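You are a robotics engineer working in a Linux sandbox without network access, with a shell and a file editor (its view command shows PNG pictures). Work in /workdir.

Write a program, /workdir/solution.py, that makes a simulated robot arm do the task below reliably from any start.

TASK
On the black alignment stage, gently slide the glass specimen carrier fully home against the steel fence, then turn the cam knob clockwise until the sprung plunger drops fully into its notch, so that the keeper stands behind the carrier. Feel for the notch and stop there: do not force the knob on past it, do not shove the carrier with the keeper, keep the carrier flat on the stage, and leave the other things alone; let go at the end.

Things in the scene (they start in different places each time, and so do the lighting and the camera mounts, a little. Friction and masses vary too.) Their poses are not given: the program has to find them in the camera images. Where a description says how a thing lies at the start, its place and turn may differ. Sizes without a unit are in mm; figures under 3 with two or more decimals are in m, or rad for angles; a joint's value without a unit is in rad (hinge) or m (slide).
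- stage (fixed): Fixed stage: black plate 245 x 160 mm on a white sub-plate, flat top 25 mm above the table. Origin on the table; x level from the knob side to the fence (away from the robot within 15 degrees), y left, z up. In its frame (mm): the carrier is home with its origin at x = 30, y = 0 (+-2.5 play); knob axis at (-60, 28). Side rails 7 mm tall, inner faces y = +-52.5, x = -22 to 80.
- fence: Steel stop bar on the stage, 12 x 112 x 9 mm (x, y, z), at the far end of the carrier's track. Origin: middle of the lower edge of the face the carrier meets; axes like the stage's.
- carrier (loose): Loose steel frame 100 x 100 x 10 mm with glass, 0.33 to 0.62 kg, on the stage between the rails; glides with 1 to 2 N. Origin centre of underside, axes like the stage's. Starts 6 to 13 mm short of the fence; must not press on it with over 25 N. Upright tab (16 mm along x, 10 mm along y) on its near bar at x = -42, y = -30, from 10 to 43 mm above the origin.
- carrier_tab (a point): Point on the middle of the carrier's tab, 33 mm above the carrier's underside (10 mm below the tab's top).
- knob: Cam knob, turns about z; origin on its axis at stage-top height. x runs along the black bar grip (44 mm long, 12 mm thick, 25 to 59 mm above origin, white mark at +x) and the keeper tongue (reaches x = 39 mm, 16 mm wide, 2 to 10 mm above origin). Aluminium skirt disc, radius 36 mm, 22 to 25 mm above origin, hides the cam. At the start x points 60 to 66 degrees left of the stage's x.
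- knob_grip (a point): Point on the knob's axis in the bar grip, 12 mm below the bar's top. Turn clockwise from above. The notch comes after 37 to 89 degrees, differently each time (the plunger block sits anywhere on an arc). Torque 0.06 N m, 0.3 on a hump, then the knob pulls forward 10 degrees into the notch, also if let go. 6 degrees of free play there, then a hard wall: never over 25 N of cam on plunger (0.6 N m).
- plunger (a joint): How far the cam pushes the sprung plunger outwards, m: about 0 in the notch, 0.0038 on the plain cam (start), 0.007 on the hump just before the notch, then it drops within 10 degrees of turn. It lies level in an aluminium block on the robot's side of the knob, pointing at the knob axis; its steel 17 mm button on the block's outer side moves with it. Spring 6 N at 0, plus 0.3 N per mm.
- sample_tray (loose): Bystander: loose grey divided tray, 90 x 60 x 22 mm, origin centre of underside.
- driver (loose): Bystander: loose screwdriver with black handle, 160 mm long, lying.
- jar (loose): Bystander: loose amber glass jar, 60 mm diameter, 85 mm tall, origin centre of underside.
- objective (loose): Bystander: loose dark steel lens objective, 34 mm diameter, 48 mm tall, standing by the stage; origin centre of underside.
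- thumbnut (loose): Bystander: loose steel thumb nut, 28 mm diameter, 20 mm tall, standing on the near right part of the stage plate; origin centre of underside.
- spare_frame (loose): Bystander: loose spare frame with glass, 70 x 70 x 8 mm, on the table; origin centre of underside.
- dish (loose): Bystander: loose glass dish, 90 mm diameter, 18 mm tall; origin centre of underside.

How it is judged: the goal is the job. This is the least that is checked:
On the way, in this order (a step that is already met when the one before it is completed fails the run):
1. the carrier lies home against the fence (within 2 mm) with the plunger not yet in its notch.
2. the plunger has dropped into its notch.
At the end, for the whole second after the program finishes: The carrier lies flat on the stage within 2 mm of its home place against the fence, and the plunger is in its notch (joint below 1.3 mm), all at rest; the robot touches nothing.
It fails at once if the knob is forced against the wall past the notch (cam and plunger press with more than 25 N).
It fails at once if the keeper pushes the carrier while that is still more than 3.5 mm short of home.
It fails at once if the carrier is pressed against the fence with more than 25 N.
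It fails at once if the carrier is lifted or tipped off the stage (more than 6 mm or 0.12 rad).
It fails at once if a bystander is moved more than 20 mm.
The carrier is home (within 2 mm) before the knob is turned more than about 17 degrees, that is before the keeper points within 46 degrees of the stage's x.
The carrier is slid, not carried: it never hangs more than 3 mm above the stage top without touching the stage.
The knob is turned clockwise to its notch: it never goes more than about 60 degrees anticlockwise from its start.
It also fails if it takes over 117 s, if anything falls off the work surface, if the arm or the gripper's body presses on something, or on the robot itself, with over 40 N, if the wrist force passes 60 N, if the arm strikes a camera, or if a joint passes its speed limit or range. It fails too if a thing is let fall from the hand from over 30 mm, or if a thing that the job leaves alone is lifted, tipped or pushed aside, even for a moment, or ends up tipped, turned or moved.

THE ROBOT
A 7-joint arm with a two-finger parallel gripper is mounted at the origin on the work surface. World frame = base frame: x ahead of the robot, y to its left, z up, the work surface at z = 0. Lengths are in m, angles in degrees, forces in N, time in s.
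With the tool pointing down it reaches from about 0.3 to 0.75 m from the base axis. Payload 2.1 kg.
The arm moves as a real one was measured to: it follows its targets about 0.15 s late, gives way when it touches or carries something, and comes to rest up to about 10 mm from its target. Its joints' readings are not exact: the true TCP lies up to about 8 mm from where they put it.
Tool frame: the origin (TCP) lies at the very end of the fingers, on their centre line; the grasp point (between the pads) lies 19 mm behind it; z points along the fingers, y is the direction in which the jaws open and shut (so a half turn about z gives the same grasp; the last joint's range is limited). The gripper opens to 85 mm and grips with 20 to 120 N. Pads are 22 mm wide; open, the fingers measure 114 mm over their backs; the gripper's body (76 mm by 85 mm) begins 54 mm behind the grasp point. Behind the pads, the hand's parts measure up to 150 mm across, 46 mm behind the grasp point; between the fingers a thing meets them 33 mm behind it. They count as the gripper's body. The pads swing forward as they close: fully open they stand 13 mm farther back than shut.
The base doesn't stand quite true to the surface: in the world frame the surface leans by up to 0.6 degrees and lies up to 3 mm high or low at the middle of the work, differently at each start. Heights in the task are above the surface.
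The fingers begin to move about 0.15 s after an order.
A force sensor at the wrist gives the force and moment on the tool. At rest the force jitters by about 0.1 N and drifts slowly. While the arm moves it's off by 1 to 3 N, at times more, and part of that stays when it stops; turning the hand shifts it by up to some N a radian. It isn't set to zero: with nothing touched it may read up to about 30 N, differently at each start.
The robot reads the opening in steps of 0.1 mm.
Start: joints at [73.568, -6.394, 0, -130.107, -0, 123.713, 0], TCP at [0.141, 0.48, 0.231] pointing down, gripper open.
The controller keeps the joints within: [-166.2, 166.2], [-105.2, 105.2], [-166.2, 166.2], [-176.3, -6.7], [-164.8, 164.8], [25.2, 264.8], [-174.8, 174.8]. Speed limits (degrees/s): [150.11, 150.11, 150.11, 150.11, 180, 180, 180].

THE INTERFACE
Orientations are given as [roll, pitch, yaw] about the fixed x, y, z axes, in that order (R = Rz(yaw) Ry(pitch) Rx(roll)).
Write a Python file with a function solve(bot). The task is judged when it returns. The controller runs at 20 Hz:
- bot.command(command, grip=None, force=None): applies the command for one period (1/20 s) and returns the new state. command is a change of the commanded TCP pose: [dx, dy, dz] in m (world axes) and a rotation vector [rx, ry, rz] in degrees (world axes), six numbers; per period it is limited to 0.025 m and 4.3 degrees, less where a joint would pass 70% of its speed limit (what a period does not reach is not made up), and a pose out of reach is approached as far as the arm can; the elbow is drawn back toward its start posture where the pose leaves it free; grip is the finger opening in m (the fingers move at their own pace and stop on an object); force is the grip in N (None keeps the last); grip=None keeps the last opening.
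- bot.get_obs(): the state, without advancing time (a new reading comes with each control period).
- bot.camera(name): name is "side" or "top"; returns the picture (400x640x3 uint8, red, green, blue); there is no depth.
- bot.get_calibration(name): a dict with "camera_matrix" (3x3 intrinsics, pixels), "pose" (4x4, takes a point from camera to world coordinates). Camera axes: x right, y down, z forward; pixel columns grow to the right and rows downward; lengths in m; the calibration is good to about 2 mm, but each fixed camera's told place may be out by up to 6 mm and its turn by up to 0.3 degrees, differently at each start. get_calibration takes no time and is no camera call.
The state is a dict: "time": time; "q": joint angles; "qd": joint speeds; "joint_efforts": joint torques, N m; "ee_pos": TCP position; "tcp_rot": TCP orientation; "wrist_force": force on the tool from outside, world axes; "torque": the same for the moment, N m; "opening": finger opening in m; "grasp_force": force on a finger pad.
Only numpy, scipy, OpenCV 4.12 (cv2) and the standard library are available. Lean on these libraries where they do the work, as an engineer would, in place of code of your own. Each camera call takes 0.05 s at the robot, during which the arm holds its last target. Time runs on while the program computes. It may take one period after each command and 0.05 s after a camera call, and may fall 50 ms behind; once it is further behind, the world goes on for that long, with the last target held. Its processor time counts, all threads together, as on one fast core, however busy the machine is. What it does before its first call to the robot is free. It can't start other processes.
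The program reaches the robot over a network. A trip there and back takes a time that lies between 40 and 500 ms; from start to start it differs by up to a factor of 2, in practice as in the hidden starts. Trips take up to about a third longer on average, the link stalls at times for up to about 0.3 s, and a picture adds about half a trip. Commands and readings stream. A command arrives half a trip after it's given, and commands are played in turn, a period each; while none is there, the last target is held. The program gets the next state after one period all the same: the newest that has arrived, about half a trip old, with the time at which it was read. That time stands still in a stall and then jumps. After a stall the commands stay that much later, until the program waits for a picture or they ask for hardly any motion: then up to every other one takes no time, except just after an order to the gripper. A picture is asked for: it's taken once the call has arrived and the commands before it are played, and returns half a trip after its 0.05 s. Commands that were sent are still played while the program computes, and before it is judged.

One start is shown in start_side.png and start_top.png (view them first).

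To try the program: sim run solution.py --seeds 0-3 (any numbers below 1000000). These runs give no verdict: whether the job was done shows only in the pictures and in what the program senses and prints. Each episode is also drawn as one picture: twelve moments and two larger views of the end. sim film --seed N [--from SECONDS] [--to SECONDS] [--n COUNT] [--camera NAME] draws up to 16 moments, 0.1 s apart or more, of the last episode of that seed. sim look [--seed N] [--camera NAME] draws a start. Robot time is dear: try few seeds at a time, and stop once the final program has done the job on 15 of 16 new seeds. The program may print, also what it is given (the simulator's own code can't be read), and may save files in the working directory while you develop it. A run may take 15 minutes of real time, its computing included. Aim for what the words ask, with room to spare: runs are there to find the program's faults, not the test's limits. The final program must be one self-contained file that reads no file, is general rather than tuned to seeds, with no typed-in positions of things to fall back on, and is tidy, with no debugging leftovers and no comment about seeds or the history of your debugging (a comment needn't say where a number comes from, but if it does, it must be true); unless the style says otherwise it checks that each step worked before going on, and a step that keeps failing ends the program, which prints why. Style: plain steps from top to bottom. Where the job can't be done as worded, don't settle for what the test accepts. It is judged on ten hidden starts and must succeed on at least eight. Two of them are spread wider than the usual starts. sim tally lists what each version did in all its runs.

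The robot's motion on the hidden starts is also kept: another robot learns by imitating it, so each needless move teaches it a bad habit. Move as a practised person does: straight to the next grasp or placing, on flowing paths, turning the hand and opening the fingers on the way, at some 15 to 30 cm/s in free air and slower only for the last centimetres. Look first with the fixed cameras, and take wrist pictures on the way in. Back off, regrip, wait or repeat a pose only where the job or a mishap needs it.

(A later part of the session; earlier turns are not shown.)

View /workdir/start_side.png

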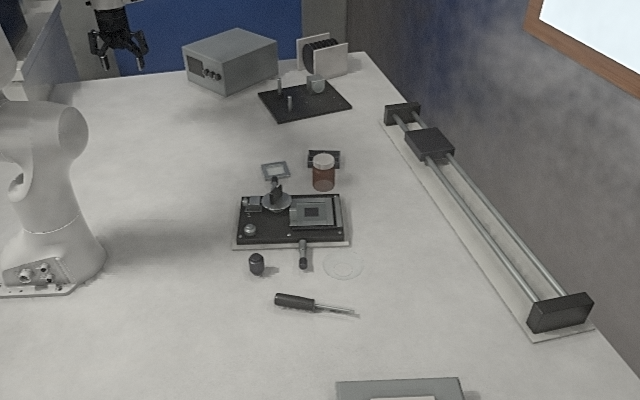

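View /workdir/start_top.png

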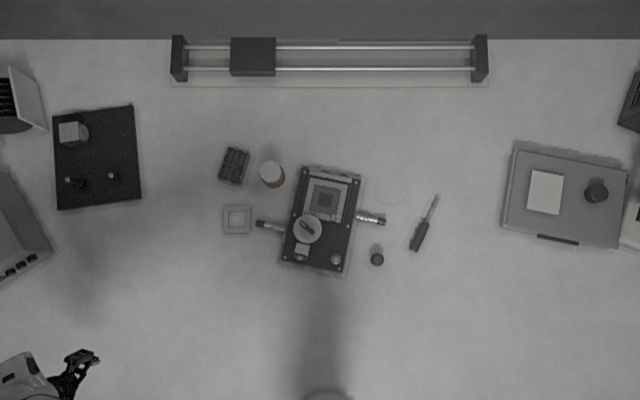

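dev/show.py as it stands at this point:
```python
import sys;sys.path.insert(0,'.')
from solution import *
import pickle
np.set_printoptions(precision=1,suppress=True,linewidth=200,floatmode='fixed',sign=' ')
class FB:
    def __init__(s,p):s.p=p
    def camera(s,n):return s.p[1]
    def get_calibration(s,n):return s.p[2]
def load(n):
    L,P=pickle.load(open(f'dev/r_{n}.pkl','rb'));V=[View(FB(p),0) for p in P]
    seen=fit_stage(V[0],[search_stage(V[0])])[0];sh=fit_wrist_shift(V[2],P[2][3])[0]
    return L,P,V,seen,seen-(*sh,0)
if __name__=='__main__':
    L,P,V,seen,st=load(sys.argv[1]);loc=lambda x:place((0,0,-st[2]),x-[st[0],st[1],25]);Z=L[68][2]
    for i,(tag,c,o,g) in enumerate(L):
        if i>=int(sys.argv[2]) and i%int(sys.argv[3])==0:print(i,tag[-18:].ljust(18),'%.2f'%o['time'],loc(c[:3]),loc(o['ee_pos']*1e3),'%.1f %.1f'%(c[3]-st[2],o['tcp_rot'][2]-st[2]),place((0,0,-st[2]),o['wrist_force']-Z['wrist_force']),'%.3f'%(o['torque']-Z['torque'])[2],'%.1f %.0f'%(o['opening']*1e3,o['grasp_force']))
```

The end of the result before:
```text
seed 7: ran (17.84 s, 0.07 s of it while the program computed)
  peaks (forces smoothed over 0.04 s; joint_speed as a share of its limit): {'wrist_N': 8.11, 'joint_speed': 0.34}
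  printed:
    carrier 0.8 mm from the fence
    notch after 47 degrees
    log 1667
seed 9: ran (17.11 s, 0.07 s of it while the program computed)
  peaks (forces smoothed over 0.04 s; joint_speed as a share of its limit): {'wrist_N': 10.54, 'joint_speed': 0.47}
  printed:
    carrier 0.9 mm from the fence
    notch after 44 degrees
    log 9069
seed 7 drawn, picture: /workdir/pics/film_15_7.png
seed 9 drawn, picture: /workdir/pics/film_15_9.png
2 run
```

```bash
cd /workdir; python3 dev/show.py 1667 60 2;  python3 dev/show.py 9069 86 2
```

```text
60 hold               3.57 [-25.0 -33.3  74.0] [-29.8 -36.5  76.8] 90.0 89.4 [-0.0  0.7 -0.1] -0.010 42.0 0
62 take_hold/sweep    3.92 [-25.0 -33.3  74.0] [-29.7 -33.7  74.8] 90.0 89.3 [-0.2 -0.1 -0.0] -0.008 42.0 0
64 take_hold/sweep    4.02 [-24.8 -33.3  73.7] [-29.5 -33.7  74.8] 90.0 89.3 [ 0.1  0.2 -0.1] -0.009 42.0 0
66 take_hold/sweep    4.12 [-24.0 -33.0  72.0] [-29.4 -33.5  74.8] 90.0 89.3 [-0.1 -0.2  0.0] -0.008 42.0 0
68 take_hold/sweep    4.22 [-22.0 -32.4  67.7] [-29.6 -33.0  74.6] 90.0 89.3 [ 0.0  0.0  0.0] 0.000 42.0 0
70 take_hold/sweep    4.33 [-19.3 -31.6  60.5] [-29.8 -32.2  74.3] 90.0 89.3 [-0.1  0.2  0.2] -0.001 42.0 0
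72 take_hold/sweep    4.42 [-16.5 -30.8  50.9] [-30.0 -31.8  73.4] 90.0 89.3 [ 0.3 -0.1  0.5] 0.002 42.0 0
74 take_hold/sweep    4.53 [-14.6 -30.2  40.5] [-30.1 -31.7  70.4] 90.0 89.4 [-0.5  0.2  0.6] -0.009 42.0 0
76 take_hold/sweep    4.62 [-13.7 -30.0  31.4] [-29.0 -31.4  64.0] 90.0 89.4 [-0.6  0.2  0.6] 0.004 42.0 0
78 take_hold/sweep    4.72 [-13.5 -29.9  25.8] [-26.9 -31.1  54.0] 90.0 89.4 [ 0.4 -0.0  0.9] -0.007 42.0 0
80 take_hold/hold     4.83 [-13.5 -29.9  25.0] [-25.0 -30.8  42.1] 90.0 89.4 [-0.5  0.3 -0.2] -0.008 42.0 0
82 take_hold/close_on 4.92 [-13.5 -29.9  25.0] [-23.5 -30.6  31.2] 90.0 89.4 [-0.1 -0.2 -0.4] -0.011 42.0 0
84 take_hold/close_on 5.02 [-13.5 -29.9  25.0] [-22.4 -30.4  25.0] 90.0 89.5 [-0.0  0.4 -0.5] 0.000 42.0 0
86 take_hold/close_on 5.12 [-13.5 -29.9  25.0] [-21.0 -30.0  23.6] 90.0 89.6 [-0.1  0.4 -0.1] -0.007 42.0 0
88 take_hold/close_on 5.22 [-13.5 -29.9  25.0] [-19.3 -29.6  24.7] 90.0 89.7 [ 0.2  0.0  0.2] -0.002 39.4 0
90 take_hold/close_on 5.33 [-13.5 -29.9  25.0] [-18.5 -29.5  25.1] 90.0 89.9 [-0.2  0.1 -0.0] 0.003 33.0 0
92 take_hold/close_on 5.42 [-13.5 -29.9  25.0] [-18.6 -29.6  24.9] 90.0 90.0 [-0.0  0.2 -0.0] -0.008 27.9 0
94 take_hold/close_on 5.53 [-13.5 -29.9  25.0] [-18.8 -29.5  24.6] 90.0 90.2 [-0.1  0.4  0.1] -0.015 21.7 0
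96 take_hold/close_on 5.62 [-13.5 -29.9  25.0] [-18.7 -29.5  24.5] 90.0 90.3 [-1.6 -0.3  1.5] -0.022 16.1 11
98 push_home          5.72 [-12.0 -29.9  23.8] [-17.8 -29.6  25.0] 90.0 90.4 [-1.1 -0.1  1.4] 0.002 15.6 24
100 push_home          5.83 [-10.5 -29.9  22.6] [-17.8 -29.7  24.9] 90.0 90.4 [-1.4 -0.2  1.9] -0.014 15.6 25
102 push_home          5.92 [ -9.0 -29.9  22.0] [-17.6 -29.7  24.9] 90.0 90.5 [-1.4 -0.2  1.9] -0.009 15.6 25
104 push_home          6.03 [ -7.5 -29.9  22.0] [-17.3 -29.7  25.0] 90.0 90.5 [-1.3  0.0  1.7] -0.002 15.6 25
106 push_home          6.12 [ -6.0 -29.9  22.0] [-17.0 -29.9  25.0] 90.0 90.5 [-1.4  0.0  1.2] 0.004 15.6 24
108 push_home          6.22 [ -4.5 -29.9  22.0] [-16.4 -29.9  25.3] 90.0 90.5 [-1.4  0.2  0.7] 0.016 15.6 24
110 push_home          6.33 [ -3.0 -29.9  22.0] [-15.4 -29.9  25.4] 90.0 90.5 [-1.3  0.1  0.6] 0.030 15.6 24
112 push_home          6.42 [ -1.5 -29.9  22.0] [-13.9 -29.8  25.3] 90.0 90.6 [-1.3  0.3  0.6] 0.030 15.6 24
114 push_home          6.53 [ -0.0 -29.9  22.0] [-12.1 -29.6  25.2] 90.0 90.6 [-6.2  0.3  2.8] 0.015 15.6 25
116 push_home/hold     6.62 [ -0.0 -29.9  22.0] [-12.1 -29.2  24.9] 90.0 90.5 [-5.3 -0.2  3.1] -0.066 15.6 27
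118 push_home/hold     6.72 [ -0.0 -29.9  22.0] [-12.0 -28.9  24.9] 90.0 90.4 [-6.5 -0.0  3.2] -0.072 15.6 27
120 let_go/sweep       6.83 [ -2.0 -29.7  22.0] [-12.0 -28.8  24.9] 90.0 90.4 [-6.8 -0.1  3.4] -0.072 15.6 27
122 let_go/sweep       6.92 [-12.0 -28.9  22.0] [-12.0 -28.8  24.9] 90.0 90.3 [-7.1 -0.2  3.8] -0.078 15.6 27
124 let_go/hold        7.03 [-12.0 -28.9  22.0] [-12.0 -28.7  24.8] 90.0 90.3 [-6.8 -0.2  4.0] -0.085 15.6 27
126 take_hold/sweep    7.12 [-12.0 -28.9  22.5] [-12.3 -28.6  24.6] 90.0 90.3 [-1.2 -0.8  3.7] -0.088 15.6 28
128 take_hold/sweep    7.22 [-12.0 -28.8  26.3] [-12.4 -28.6  24.5] 90.0 90.3 [ 1.1 -0.1  0.8] -0.059 16.1 12
130 take_hold/sweep    7.33 [-12.3 -28.5  33.3] [-13.8 -28.0  23.6] 89.8 90.4 [-0.0  0.5 -0.0] -0.014 30.1 0
132 take_hold/sweep    7.42 [-12.9 -27.6  42.5] [-14.5 -27.5  23.2] 89.4 90.4 [ 0.0  0.3  0.3] 0.001 41.8 0
134 take_hold/sweep    7.53 [-14.3 -25.7  52.7] [-14.0 -27.4  23.7] 88.5 90.4 [-0.2  0.1 -0.5] -0.006 42.0 0
136 take_hold/sweep    7.62 [-16.5 -22.7  62.9] [-11.6 -26.6  27.9] 87.1 90.3 [ 0.4  0.7 -1.2] -0.002 42.0 0
138 take_hold/sweep    7.72 [-19.6 -18.4  72.1] [ -8.3 -24.4  36.8] 85.0 89.9 [ 0.7  0.0 -1.2] -0.013 42.0 0
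140 take_hold/sweep    7.83 [-23.5 -13.0  79.5] [ -7.4 -21.5  48.2] 82.5 89.1 [ 0.5  0.1 -0.9] -0.015 42.0 0
142 take_hold/sweep    7.92 [-28.0  -6.7  84.6] [ -8.7 -17.9  60.1] 79.5 87.8 [-0.0  0.2 -0.2] -0.010 42.0 0
144 take_hold/sweep    8.03 [-32.9   0.0  87.0] [-11.3 -13.4  70.5] 76.2 85.9 [ 0.5 -0.6  1.0] -0.017 42.0 0
146 take_hold/sweep    8.12 [-37.8   6.8  86.5] [-15.4  -7.7  77.9] 73.0 83.6 [ 0.1  0.3  0.5] -0.032 42.0 0
148 take_hold/sweep    8.22 [-42.4  13.1  83.4] [-20.7  -0.6  82.2] 70.0 80.8 [ 1.0  0.4  0.4] -0.030 42.0 0
150 take_hold/sweep    8.32 [-46.3  18.5  78.0] [-26.6   6.9  83.7] 67.5 77.8 [ 0.2  0.2 -0.5] -0.027 42.0 0
152 take_hold/sweep    8.43 [-49.4  22.8  70.9] [-33.1  13.8  82.4] 65.4 74.8 [-0.2  0.7  0.1] -0.031 42.0 0
154 take_hold/sweep    8.53 [-51.6  25.8  62.8] [-39.9  19.3  79.1] 64.0 71.8 [-0.0  0.5  0.2] -0.040 42.0 0
156 take_hold/sweep    8.62 [-52.9  27.7  54.6] [-47.0  22.9  74.6] 63.1 69.2 [ 0.5  0.5  0.6] -0.046 42.0 0
158 take_hold/sweep    8.72 [-53.6  28.6  47.2] [-53.2  25.3  70.0] 62.7 67.0 [ 0.4 -0.2 -0.0] -0.043 42.0 0
160 take_hold/sweep    8.82 [-53.8  28.9  41.5] [-57.1  26.7  64.2] 62.5 65.4 [ 0.2  0.3  0.4] -0.060 42.0 0
162 take_hold/sweep    8.93 [-53.9  29.0  38.4] [-59.0  27.3  56.6] 62.5 64.3 [-0.2 -0.3 -0.1] -0.042 42.0 0
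164 take_hold/hold     9.03 [-53.9  29.0  38.0] [-59.5  27.3  48.5] 62.5 63.6 [ 0.2  0.2 -0.4] -0.047 42.0 0
166 take_hold/close_on 9.12 [-53.9  29.0  38.0] [-59.2  27.1  42.0] 62.5 63.2 [ 0.5 -0.3 -1.0] -0.048 42.0 0
168 take_hold/close_on 9.22 [-53.9  29.0  38.0] [-58.8  27.2  38.5] 62.5 63.1 [ 0.3  0.0 -0.7] -0.055 42.0 0
170 take_hold/close_on 9.32 [-53.9  29.0  38.0] [-58.6  27.6  38.1] 62.5 63.0 [ 0.4 -0.1  0.3] -0.044 42.0 0
172 take_hold/close_on 9.43 [-53.9  29.0  38.0] [-58.4  28.0  38.2] 62.5 63.0 [ 0.2 -0.2 -0.2] -0.049 38.4 0
174 take_hold/close_on 9.52 [-53.9  29.0  38.0] [-58.4  28.2  38.2] 62.5 63.0 [ 0.1 -0.2 -0.0] -0.052 32.7 0
176 take_hold/close_on 9.62 [-53.9  29.0  38.0] [-58.5  28.3  38.2] 62.5 62.9 [ 0.1 -0.1  0.1] -0.051 25.7 0
178 take_hold/close_on 9.72 [-53.9  29.0  38.0] [-58.5  28.4  38.2] 62.5 63.0 [ 0.1 -0.1  0.0] -0.050 19.4 0
180 take_hold/close_on 9.82 [-53.9  29.0  38.0] [-58.7  28.8  38.2] 62.5 63.0 [-5.8 -0.1  5.1] 0.028 13.2 3
182 turn_to_notch      10.18 [-53.9  29.0  38.0] [-59.0  28.9  38.2] 61.4 63.1 [-4.0 -1.2  4.5] 0.003 11.8 24
184 turn_to_notch      10.28 [-53.9  29.0  38.0] [-58.9  28.9  38.3] 59.2 63.1 [-3.9 -1.1  4.6] -0.001 11.8 24
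186 turn_to_notch      10.38 [-53.9  29.0  38.0] [-59.0  28.8  38.2] 57.0 63.0 [-4.0 -1.2  4.5] 0.053 11.8 24
188 turn_to_notch      10.48 [-53.9  29.0  38.0] [-59.0  28.8  38.2] 54.8 62.0 [-3.4 -1.3  4.1] 0.051 11.8 24
190 turn_to_notch      10.58 [-53.9  29.0  38.0] [-59.0  28.9  38.3] 52.6 60.4 [-2.9 -1.2  4.0] 0.023 11.8 24
192 turn_to_notch      10.68 [-53.9  29.0  38.0] [-58.9  28.8  38.3] 50.4 58.4 [-2.5 -1.4  3.4] -0.000 11.8 24
194 turn_to_notch      10.78 [-53.9  29.0  38.0] [-58.9  28.8  38.3] 48.2 56.3 [-1.8 -1.6  2.5] 0.013 11.8 24
196 turn_to_notch      10.88 [-53.9  29.0  38.0] [-58.8  28.7  38.3] 46.0 54.2 [-1.8 -1.0  2.0] 0.024 11.8 24
198 turn_to_notch      10.98 [-53.9  29.0  38.0] [-58.8  28.7  38.3] 43.8 52.1 [-1.1 -0.6  1.2] 0.005 11.8 24
200 turn_to_notch      11.08 [-53.9  29.0  38.0] [-58.7  28.7  38.3] 41.6 49.9 [-1.3 -0.5  0.5] 0.015 11.8 24
202 turn_to_notch      11.18 [-53.9  29.0  38.0] [-58.6  28.6  38.3] 39.4 47.8 [-1.6 -0.3  0.4] 0.023 11.8 24
204 turn_to_notch      11.28 [-53.9  29.0  38.0] [-58.6  28.6  38.3] 37.2 45.6 [-1.4 -0.3 -0.0] -0.011 11.7 24
206 turn_to_notch      11.37 [-53.9  29.0  38.0] [-58.5  28.5  38.3] 35.0 43.8 [-1.3  0.1 -1.3] 0.100 11.7 24
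208 turn_to_notch      11.37 [-53.9  29.0  38.0] [-58.5  28.5  38.3] 32.8 43.8 [-1.3  0.1 -1.3] 0.100 11.7 24
210 turn_to_notch      11.37 [-53.9  29.0  38.0] [-58.5  28.5  38.3] 32.8 43.8 [-1.3  0.1 -1.3] 0.100 11.7 24
212 turn_to_notch      11.68 [-53.9  29.0  38.0] [-58.4  28.4  38.4] 32.1 38.5 [-0.7 -0.3 -1.9] 0.144 11.7 24
214 turn_to_notch      11.78 [-53.9  29.0  38.0] [-58.3  28.4  38.4] 30.6 38.0 [-1.2 -0.3 -2.0] 0.126 11.7 24
216 turn_to_notch      11.88 [-53.9  29.0  38.0] [-58.4  28.3  38.4] 29.1 37.0 [-1.7  0.7 -1.5] 0.082 11.7 24
218 turn_to_notch      11.93 [-53.9  29.0  38.0] [-58.4  28.3  38.4] 27.6 36.3 [-0.8  0.1 -1.6] 0.059 11.7 24
220 turn_to_notch      12.08 [-53.9  29.0  38.0] [-58.3  28.3  38.4] 26.5 34.6 [-1.0 -0.2 -2.0] 0.004 11.6 24
222 turn_to_notch      12.18 [-53.9  29.0  38.0] [-58.4  28.3  38.4] 25.2 33.7 [-1.1  0.2 -1.3] -0.029 11.6 24
224 turn_to_notch      12.28 [-53.9  29.0  38.0] [-58.3  28.2  38.4] 24.1 32.4 [-0.8 -0.0 -1.7] -0.045 11.6 24
226 turn_to_notch      12.38 [-53.9  29.0  38.0] [-58.3  28.1  38.4] 22.7 31.0 [-0.9  0.1 -1.6] -0.023 11.6 24
228 turn_to_notch      12.48 [-53.9  29.0  38.0] [-58.3  28.1  38.4] 21.3 29.7 [-1.0 -0.1 -2.1] -0.051 11.6 24
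230 turn_to_notch      12.58 [-53.9  29.0  38.0] [-58.3  28.2  38.4] 20.1 28.4 [-0.7 -0.2 -2.0] -0.080 11.6 24
232 turn_to_notch      12.68 [-53.9  29.0  38.0] [-58.3  28.1  38.4] 18.7 27.1 [-0.4  0.3 -1.5] -0.114 11.6 25
234 turn_to_notch      12.78 [-53.9  29.0  38.0] [-58.2  28.0  38.4] 18.1 25.8 [-0.8  0.2 -1.8] -0.165 11.6 24
236 turn_to_notch      12.88 [-53.9  29.0  38.0] [-58.2  28.0  38.4] 18.1 24.4 [-1.2  0.1 -0.9] -0.256 11.6 25
238 turn_to_notch      12.98 [-53.9  29.0  38.0] [-58.2  28.1  38.4] 18.1 22.9 [-1.6  0.1 -0.1] -0.440 11.6 26
240 turn_to_notch      13.08 [-53.9  29.0  38.0] [-58.2  28.0  38.4] 18.1 21.4 [-1.3 -0.5 -0.6] -0.372 11.6 25
242 turn_to_notch      13.18 [-53.9  29.0  38.0] [-58.2  28.0  38.4] 18.1 20.0 [-1.3 -0.1 -1.1] -0.336 11.6 25
244 turn_to_notch      13.28 [-53.9  29.0  38.0] [-58.2  28.0  38.4] 17.0 19.2 [-0.8 -0.5 -1.1] -0.317 11.6 25
246 turn_to_notch      13.38 [-53.9  29.0  38.0] [-58.2  28.0  38.4] 16.5 18.9 [-0.9 -0.8 -1.3] -0.311 11.6 25
248 turn_to_notch      13.48 [-53.9  29.0  38.0] [-58.2  28.0  38.4] 16.3 18.7 [-0.9 -0.8 -1.3] -0.305 11.6 25
250 turn_to_notch      13.58 [-53.9  29.0  38.0] [-58.2  28.0  38.4] 16.2 18.6 [-0.7 -0.7 -1.3] -0.306 11.6 25
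252 turn_to_notch      13.68 [-53.9  29.0  38.0] [-58.2  27.9  38.4] 16.1 18.5 [-0.8 -0.9 -1.4] -0.301 11.6 25
254 turn_to_notch      13.78 [-53.9  29.0  38.0] [-58.2  28.0  38.4] 15.7 17.9 [-0.7 -1.0 -1.5] -0.285 11.6 25
256 turn_to_notch      13.88 [-53.9  29.0  38.0] [-58.2  28.0  38.4] 15.1 17.4 [-0.7 -1.1 -1.5] -0.260 11.6 25
258 turn_to_notch      13.98 [-53.9  29.0  38.0] [-58.2  28.0  38.5] 14.7 17.0 [-0.4 -1.4 -1.7] -0.208 11.6 25
260 turn_to_notch      14.08 [-53.9  29.0  38.0] [-58.2  28.0  38.4] 14.5 16.9 [-0.4 -1.6 -1.8] -0.182 11.6 25
262 turn_to_notch      14.18 [-53.9  29.0  38.0] [-58.2  28.0  38.4] 14.3 16.8 [-0.3 -1.8 -1.7] -0.158 11.6 25
264 turn_to_notch      14.28 [-53.9  29.0  38.0] [-58.2  27.9  38.4] 14.2 16.5 [-0.3 -1.7 -1.8] -0.114 11.6 25
266 let_go/sweep       14.38 [-57.5  28.1  38.0] [-58.2  27.9  38.4] 14.2 16.1 [-0.2 -1.8 -1.9] -0.062 11.6 25
268 let_go             14.48 [-58.2  27.9  38.0] [-58.2  27.9  38.4] 14.2 15.8 [-0.4 -1.8 -2.0] -0.045 11.6 25
270 let_go/hold        14.58 [-58.2  27.9  38.0] [-58.2  27.9  38.4] 14.2 15.5 [-0.2 -1.6 -1.7] -0.039 11.6 25
272 lift/sweep         14.68 [-58.2  27.9  38.3] [-58.2  27.9  38.4] 14.2 15.3 [-0.5 -1.6 -1.8] -0.048 11.6 25
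274 lift/sweep         14.78 [-58.2  27.9  41.7] [-58.2  27.8  38.4] 14.2 15.2 [-0.2 -1.5 -1.3] -0.057 11.6 25
276 lift/sweep         14.88 [-58.2  27.9  51.3] [-58.2  27.8  38.3] 14.2 15.0 [-0.3 -1.5  1.9] -0.045 11.6 25
278 lift/sweep         14.98 [-58.2  27.9  66.0] [-58.4  27.7  38.1] 14.2 14.9 [ 0.4 -1.2  0.1] -0.121 15.2 0
280 lift/sweep         15.08 [-58.2  27.9  80.7] [-59.6  27.5  37.2] 14.2 14.8 [ 0.4 -0.8  0.2] -0.118 29.9 0
282 lift/sweep         15.18 [-58.2  27.9  90.3] [-60.1  27.9  37.0] 14.2 14.8 [ 0.3 -0.6  0.1] -0.132 41.8 0
284 lift/sweep         15.22 [-58.2  27.9  93.7] [-60.1  28.0  37.0] 14.2 14.8 [ 0.3 -0.7 -0.2] -0.122 42.0 0
286 lift/sweep         15.38 [-58.2  27.9  94.0] [-57.6  29.3  42.8] 14.2 14.7 [ 0.4 -0.7 -0.7] -0.111 42.0 0
288 hold               15.48 [-58.2  27.9  94.0] [-53.1  31.6  55.5] 14.2 14.7 [ 0.1 -0.0 -1.2] -0.114 42.0 0
290 hold               15.58 [-58.2  27.9  94.0] [-51.4  32.8  72.4] 14.2 14.7 [-0.2 -1.2 -0.7] -0.126 42.0 0
292 hold               15.68 [-58.2  27.9  94.0] [-52.1  32.7  87.2] 14.2 14.7 [ 0.2 -0.5  0.5] -0.129 42.0 0
86 take_hold/close_on 5.17 [-19.5 -33.2  25.0] [-27.8 -27.6  24.1] 90.0 89.4 [-0.2 -0.1 -0.3] 0.001 42.0 0
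88 take_hold/close_on 5.28 [-19.5 -33.2  25.0] [-26.5 -27.5  24.3] 90.0 89.4 [ 0.1 -0.3 -0.1] -0.006 39.4 0
90 take_hold/close_on 5.38 [-19.5 -33.2  25.0] [-25.7 -27.4  24.3] 90.0 89.3 [ 0.1 -0.3  0.0] 0.005 33.8 0
92 take_hold/close_on 5.47 [-19.5 -33.2  25.0] [-25.4 -27.0  24.1] 90.0 89.2 [ 0.0 -0.2 -0.0] 0.005 28.1 0
94 take_hold/close_on 5.58 [-19.5 -33.2  25.0] [-25.2 -26.6  23.7] 90.0 89.3 [ 0.1 -0.3 -0.0] -0.001 22.5 0
96 take_hold/close_on 5.67 [-19.5 -33.2  25.0] [-24.3 -26.5  23.7] 90.0 89.4 [ 0.0 -0.4  0.4] 0.003 16.8 0
98 push_home          5.78 [-18.7 -33.2  24.4] [-23.8 -26.8  23.9] 90.0 89.6 [-0.2 -0.5 -0.2] 0.010 15.4 25
100 push_home          5.88 [-17.2 -33.2  23.2] [-23.7 -26.9  23.8] 90.0 89.7 [-1.0  0.2  2.5] 0.002 15.4 25
102 push_home          5.97 [-15.7 -33.2  22.0] [-23.4 -27.1  23.8] 90.0 89.9 [-1.0  0.1  2.8] -0.005 15.4 25
104 push_home          6.08 [-14.2 -33.2  21.5] [-23.1 -27.2  23.9] 90.0 90.0 [-1.3 -0.2  2.7] 0.006 15.4 25
106 push_home          6.17 [-12.7 -33.2  21.5] [-22.7 -27.3  23.9] 90.0 90.2 [-1.2 -0.6  2.3] 0.002 15.4 25
108 push_home          6.28 [-11.2 -33.2  21.5] [-22.2 -27.2  23.9] 90.0 90.3 [-0.9 -0.8  1.3] -0.009 15.4 25
110 push_home          6.38 [ -9.7 -33.2  21.5] [-21.8 -26.9  23.9] 90.0 90.4 [-0.6 -0.9 -0.5] -0.017 15.4 24
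112 push_home          6.47 [ -8.2 -33.2  21.5] [-21.2 -26.4  24.0] 90.0 90.4 [-0.5 -0.7 -0.9] -0.001 15.4 24
114 push_home          6.58 [ -6.7 -33.2  21.5] [-20.1 -25.9  24.0] 90.0 90.4 [-0.7 -0.2 -0.8] 0.007 15.4 24
116 push_home          6.67 [ -5.2 -33.2  21.5] [-18.6 -25.7  24.0] 90.0 90.4 [-0.8 -0.0 -0.7] 0.009 15.4 24
118 push_home          6.78 [ -3.7 -33.2  21.5] [-16.9 -25.6  24.0] 90.0 90.5 [-0.9 -0.3 -0.7] 0.012 15.4 24
120 push_home          6.88 [ -2.2 -33.2  21.5] [-15.2 -25.6  24.0] 90.0 90.5 [-0.9 -0.1 -0.4] 0.010 15.4 24
122 push_home          6.97 [ -0.7 -33.2  21.5] [-13.4 -25.7  24.0] 90.0 90.5 [-1.1 -0.1 -0.0] 0.014 15.4 24
124 push_home          7.08 [  0.8 -33.2  21.5] [-11.8 -25.8  24.0] 90.0 90.5 [-0.9 -0.2 -0.2] 0.014 15.4 24
126 push_home          7.17 [  2.3 -33.2  21.5] [-10.1 -25.9  24.0] 90.0 90.5 [-1.0 -0.4  0.0] 0.025 15.4 24
128 push_home/hold     7.28 [  3.0 -33.2  21.5] [ -9.8 -25.9  24.0] 90.0 90.5 [-7.1  1.2  6.9] 0.029 15.4 25
130 push_home/hold     7.38 [  3.0 -33.2  21.5] [ -9.8 -26.0  24.0] 90.0 90.5 [-7.0  0.8  5.3] 0.017 15.4 25
132 push_home/hold     7.47 [  3.0 -33.2  21.5] [ -9.8 -26.0  24.1] 90.0 90.5 [-7.2  0.7  4.0] 0.033 15.4 25
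134 let_go/sweep       7.58 [ -7.6 -27.2  21.5] [ -9.8 -26.0  24.1] 90.0 90.5 [-7.4  0.8  4.6] 0.028 15.4 25
136 let_go             7.67 [ -9.8 -26.0  21.5] [ -9.8 -26.0  24.1] 90.0 90.5 [-7.6  0.8  5.0] 0.030 15.4 25
138 let_go/hold        7.78 [ -9.8 -26.0  21.5] [ -9.9 -25.9  24.0] 90.0 90.5 [-7.6 -0.0  7.4] 0.028 15.4 25
140 take_hold/sweep    7.88 [ -9.8 -26.0  23.5] [-10.1 -25.2  23.8] 90.0 90.4 [-2.3 -1.9  6.5] -0.042 15.4 25
142 take_hold/sweep    7.97 [ -9.9 -25.8  29.1] [-10.4 -24.0  23.5] 89.9 90.3 [ 0.4 -0.4  0.4] -0.005 20.1 0
144 take_hold/sweep    8.07 [-10.3 -25.3  37.3] [-12.0 -20.6  21.8] 89.7 90.4 [ 0.2  0.1 -0.2] 0.002 35.0 0
146 take_hold/sweep    8.18 [-11.3 -24.1  47.2] [-12.1 -19.4  21.6] 89.1 90.4 [-0.2 -0.0 -0.3] 0.003 42.0 0
148 take_hold/sweep    8.28 [-13.1 -22.0  57.6] [-11.2 -20.1  23.6] 88.1 90.4 [ 0.1 -0.6 -0.8] -0.007 42.0 0
150 take_hold/sweep    8.38 [-15.8 -18.7  67.4] [ -8.1 -21.2  30.1] 86.6 90.2 [-0.1 -0.8 -0.8] 0.002 42.0 0
152 take_hold/sweep    8.47 [-19.3 -14.4  75.9] [ -5.0 -21.0  40.2] 84.6 89.7 [-0.1 -0.2 -0.1] -0.005 42.0 0
154 take_hold/sweep    8.57 [-23.6  -9.1  82.3] [ -4.5 -19.0  51.7] 82.1 88.9 [ 0.2 -0.6  0.3] 0.003 42.0 0
156 take_hold/sweep    8.68 [-28.5  -3.3  86.1] [ -6.5 -15.9  62.8] 79.4 87.6 [ 0.6 -0.1 -0.0] 0.002 42.0 0
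158 take_hold/sweep    8.78 [-33.5   2.8  87.1] [-10.4 -11.7  72.0] 76.6 85.8 [ 0.3  0.0  0.5] 0.006 42.0 0
160 take_hold/sweep    8.88 [-38.3   8.6  85.3] [-15.4  -6.7  78.6] 73.9 83.6 [ 0.9 -0.4 -0.1] 0.008 42.0 0
162 take_hold/sweep    8.97 [-42.6  13.9  80.9] [-20.9  -0.8  82.4] 71.4 81.1 [ 0.3 -0.4 -0.3] 0.017 42.0 0
164 take_hold/sweep    9.07 [-46.2  18.2  74.6] [-27.1   5.9  83.3] 69.4 78.4 [-0.5 -0.2 -0.2] 0.017 42.0 0
166 take_hold/sweep    9.18 [-48.8  21.5  66.9] [-34.3  12.6  81.6] 67.9 75.8 [ 0.1  0.1  0.6] 0.034 42.0 0
168 take_hold/sweep    9.28 [-50.6  23.6  58.6] [-41.7  18.6  77.7] 66.9 73.3 [-0.1 -0.7  0.3] 0.027 42.0 0
170 take_hold/sweep    9.38 [-51.6  24.8  50.7] [-47.8  23.1  72.2] 66.3 71.1 [-0.0  0.0 -0.2] 0.035 42.0 0
172 take_hold/sweep    9.47 [-52.0  25.3  44.1] [-52.5  26.4  66.3] 66.1 69.3 [-0.1 -1.0 -0.0] 0.037 42.0 0
174 take_hold/sweep    9.57 [-52.1  25.5  39.6] [-56.4  28.6  60.6] 66.0 68.1 [-0.6 -0.6 -0.1] 0.032 42.0 0
176 take_hold/sweep    9.68 [-52.1  25.5  38.0] [-58.7  29.8  54.4] 66.0 67.2 [-0.3 -0.3 -0.1] 0.038 42.0 0
178 take_hold/hold     9.78 [-52.1  25.5  38.0] [-59.6  30.2  47.9] 66.0 66.8 [-0.2 -0.7  0.2] 0.036 42.0 0
180 take_hold/close_on 9.88 [-52.1  25.5  38.0] [-59.4  30.2  42.4] 66.0 66.6 [ 0.0 -1.1  0.0] 0.032 42.0 0
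182 take_hold/close_on 9.97 [-52.1  25.5  38.0] [-59.0  30.2  39.3] 66.0 66.5 [ 0.1 -0.5 -0.6] 0.028 42.0 0
184 take_hold/close_on 10.07 [-52.1  25.5  38.0] [-58.6  30.3  39.0] 66.0 66.5 [-0.1 -0.5  0.3] 0.023 42.0 0
186 take_hold/close_on 10.18 [-52.1  25.5  38.0] [-58.3  30.5  39.0] 66.0 66.5 [-0.1 -0.5 -0.1] 0.045 36.0 0
188 take_hold/close_on 10.28 [-52.1  25.5  38.0] [-58.2  30.7  39.1] 66.0 66.5 [ 0.0 -0.6  0.0] 0.038 29.7 0
190 take_hold/close_on 10.38 [-52.1  25.5  38.0] [-58.2  30.9  39.1] 66.0 66.4 [-0.0 -0.6 -0.1] 0.034 23.3 0
192 take_hold/close_on 10.47 [-52.1  25.5  38.0] [-58.0  31.0  39.1] 66.0 66.4 [ 1.9 -1.9 -1.4] 0.017 17.0 1
194 take_hold/close_on 10.57 [-52.1  25.5  38.0] [-55.8  30.3  39.6] 66.0 66.4 [-0.0 -0.0 -0.2] 0.139 11.6 26
196 turn_to_notch      10.96 [-52.1  25.5  38.0] [-55.8  30.3  39.6] 63.8 66.4 [-0.0 -1.4 -0.6] 0.065 11.6 26
198 turn_to_notch      11.06 [-52.1  25.5  38.0] [-55.8  30.3  39.6] 61.6 66.4 [-0.1 -1.4 -0.6] 0.057 11.6 26
200 turn_to_notch      11.16 [-52.1  25.5  38.0] [-55.8  30.3  39.6] 59.4 66.1 [ 0.2 -1.5 -1.0] 0.119 11.6 26
202 turn_to_notch      11.26 [-52.1  25.5  38.0] [-55.7  30.3  39.7] 57.2 64.8 [ 1.4 -1.9 -2.6] 0.101 11.6 26
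204 turn_to_notch      11.36 [-52.1  25.5  38.0] [-55.6  30.2  39.6] 55.0 62.9 [ 0.8 -2.8 -2.6] 0.111 11.6 26
206 turn_to_notch      11.46 [-52.1  25.5  38.0] [-55.4  30.2  39.6] 52.8 60.9 [ 1.3 -3.1 -2.3] 0.137 11.6 26
208 turn_to_notch      11.56 [-52.1  25.5  38.0] [-55.3  30.1  39.6] 50.6 58.8 [ 0.9 -3.4 -2.7] 0.150 11.6 26
210 turn_to_notch      11.66 [-52.1  25.5  38.0] [-55.1  30.0  39.6] 48.4 56.6 [ 0.4 -3.7 -3.1] 0.159 11.6 26
212 turn_to_notch      11.76 [-52.1  25.5  38.0] [-55.0  30.0  39.6] 46.2 54.5 [ 1.2 -3.2 -3.0] 0.180 11.6 26
214 turn_to_notch      11.86 [-52.1  25.5  38.0] [-54.9  29.9  39.6] 44.0 52.4 [ 0.9 -3.2 -2.4] 0.171 11.6 26
216 turn_to_notch      11.96 [-52.1  25.5  38.0] [-54.7  29.8  39.6] 41.8 50.2 [ 1.6 -3.3 -2.2] 0.143 11.6 26
218 turn_to_notch      12.06 [-52.1  25.5  38.0] [-54.6  29.6  39.6] 39.6 48.2 [ 1.2 -3.4 -2.9] 0.303 11.6 26
220 turn_to_notch      12.16 [-52.1  25.5  38.0] [-54.4  29.5  39.6] 38.4 46.1 [ 1.2 -2.9 -3.3] 0.330 11.6 26
222 turn_to_notch      12.26 [-52.1  25.5  38.0] [-54.3  29.4  39.6] 36.9 44.1 [ 1.6 -3.5 -3.1] 0.367 11.6 26
224 turn_to_notch      12.36 [-52.1  25.5  38.0] [-54.2  29.3  39.6] 35.4 42.1 [ 1.5 -2.9 -2.6] 0.282 11.6 26
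226 turn_to_notch      12.46 [-52.1  25.5  38.0] [-54.1  29.2  39.6] 33.9 40.3 [ 1.5 -2.8 -2.9] 0.224 11.6 26
228 turn_to_notch      12.56 [-52.1  25.5  38.0] [-54.0  29.1  39.6] 32.4 38.6 [ 1.7 -3.1 -3.1] 0.173 11.6 26
230 turn_to_notch      12.66 [-52.1  25.5  38.0] [-54.0  29.0  39.6] 30.9 37.0 [ 1.9 -3.0 -3.2] 0.171 11.6 26
232 turn_to_notch      12.76 [-52.1  25.5  38.0] [-53.9  28.9  39.6] 29.4 35.5 [ 1.8 -3.5 -3.5] 0.194 11.6 26
234 turn_to_notch      12.86 [-52.1  25.5  38.0] [-53.8  28.8  39.7] 27.9 34.0 [ 1.8 -3.2 -3.0] 0.150 11.6 26
236 turn_to_notch      12.96 [-52.1  25.5  38.0] [-53.8  28.7  39.6] 26.4 32.4 [ 1.8 -3.1 -2.9] 0.098 11.6 27
238 turn_to_notch      13.06 [-52.1  25.5  38.0] [-53.7  28.6  39.6] 24.9 30.8 [ 1.9 -3.0 -3.0] 0.045 11.6 27
240 turn_to_notch      13.16 [-52.1  25.5  38.0] [-53.7  28.5  39.6] 23.4 29.1 [ 1.4 -3.3 -2.8] -0.048 11.6 28
242 turn_to_notch      13.26 [-52.1  25.5  38.0] [-53.6  28.4  39.7] 22.0 27.4 [ 2.1 -3.7 -3.3] -0.154 11.6 30
244 turn_to_notch      13.36 [-52.1  25.5  38.0] [-53.6  28.2  39.6] 22.0 25.8 [ 1.8 -3.5 -3.2] -0.101 11.6 29
246 turn_to_notch      13.46 [-52.1  25.5  38.0] [-53.5  28.2  39.6] 22.0 24.3 [ 1.7 -3.2 -3.3] -0.069 11.6 29
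248 turn_to_notch      13.56 [-52.1  25.5  38.0] [-53.4  28.1  39.6] 21.1 23.1 [ 1.8 -3.4 -3.2] -0.051 11.6 29
250 turn_to_notch      13.67 [-52.1  25.5  38.0] [-53.4  28.1  39.6] 20.3 22.5 [ 1.7 -3.8 -3.1] -0.013 11.6 28
252 turn_to_notch      13.76 [-52.1  25.5  38.0] [-53.4  28.0  39.6] 19.9 22.3 [ 1.8 -3.9 -3.3] 0.032 11.6 28
254 let_go/sweep       13.86 [-53.2  27.6  38.0] [-53.4  28.0  39.6] 19.9 21.7 [ 1.6 -4.1 -3.1] 0.087 11.6 27
256 let_go             13.96 [-53.4  28.0  38.0] [-53.3  27.9  39.6] 19.9 21.2 [ 1.7 -4.4 -3.3] 0.181 11.6 27
258 let_go/hold        14.06 [-53.4  28.0  38.0] [-53.3  27.9  39.6] 19.9 20.8 [ 1.6 -4.7 -3.1] 0.197 11.6 27
260 lift/sweep         14.16 [-53.4  28.0  38.3] [-53.3  27.9  39.6] 19.9 20.7 [ 1.9 -4.1 -3.4] 0.191 11.6 27
262 lift/sweep         14.26 [-53.4  28.0  41.7] [-53.6  28.1  39.4] 19.9 20.5 [-0.8 -1.4  0.2] 0.106 16.2 0
264 lift/sweep         14.36 [-53.4  28.0  51.3] [-54.4  30.2  38.7] 19.9 20.5 [-0.3 -0.9 -0.0] 0.109 31.1 0
266 lift/sweep         14.46 [-53.4  28.0  66.0] [-54.5  31.6  38.4] 19.9 20.4 [-0.4 -1.0  0.2] 0.109 41.9 0
268 lift/sweep         14.56 [-53.4  28.0  80.7] [-54.2  31.7  38.8] 19.9 20.4 [-0.4 -1.1 -0.9] 0.113 42.0 0
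270 lift/sweep         14.66 [-53.4  28.0  90.3] [-51.2  31.4  43.5] 19.9 20.4 [-0.9 -0.9 -1.0] 0.114 42.0 0
272 lift/sweep         14.76 [-53.4  28.0  93.7] [-47.8  31.2  55.6] 19.9 20.4 [-0.4 -1.2 -1.3] 0.118 42.0 0
274 lift/sweep         14.86 [-53.4  28.0  94.0] [-46.1  31.5  72.6] 19.9 20.4 [-0.1 -1.6  1.6] 0.112 42.0 0
276 hold               14.96 [-53.4  28.0  94.0] [-46.8  32.2  87.3] 19.9 20.4 [-0.0 -0.8  0.8] 0.125 42.0 0
278 hold               15.06 [-53.4  28.0  94.0] [-48.3  32.7  94.9] 19.9 20.4 [-0.5 -0.2  0.9] 0.108 42.0 0
280 hold               15.16 [-53.4  28.0  94.0] [-49.4  32.8  95.2] 19.9 20.4 [-0.4 -1.2  0.3] 0.116 42.0 0
```

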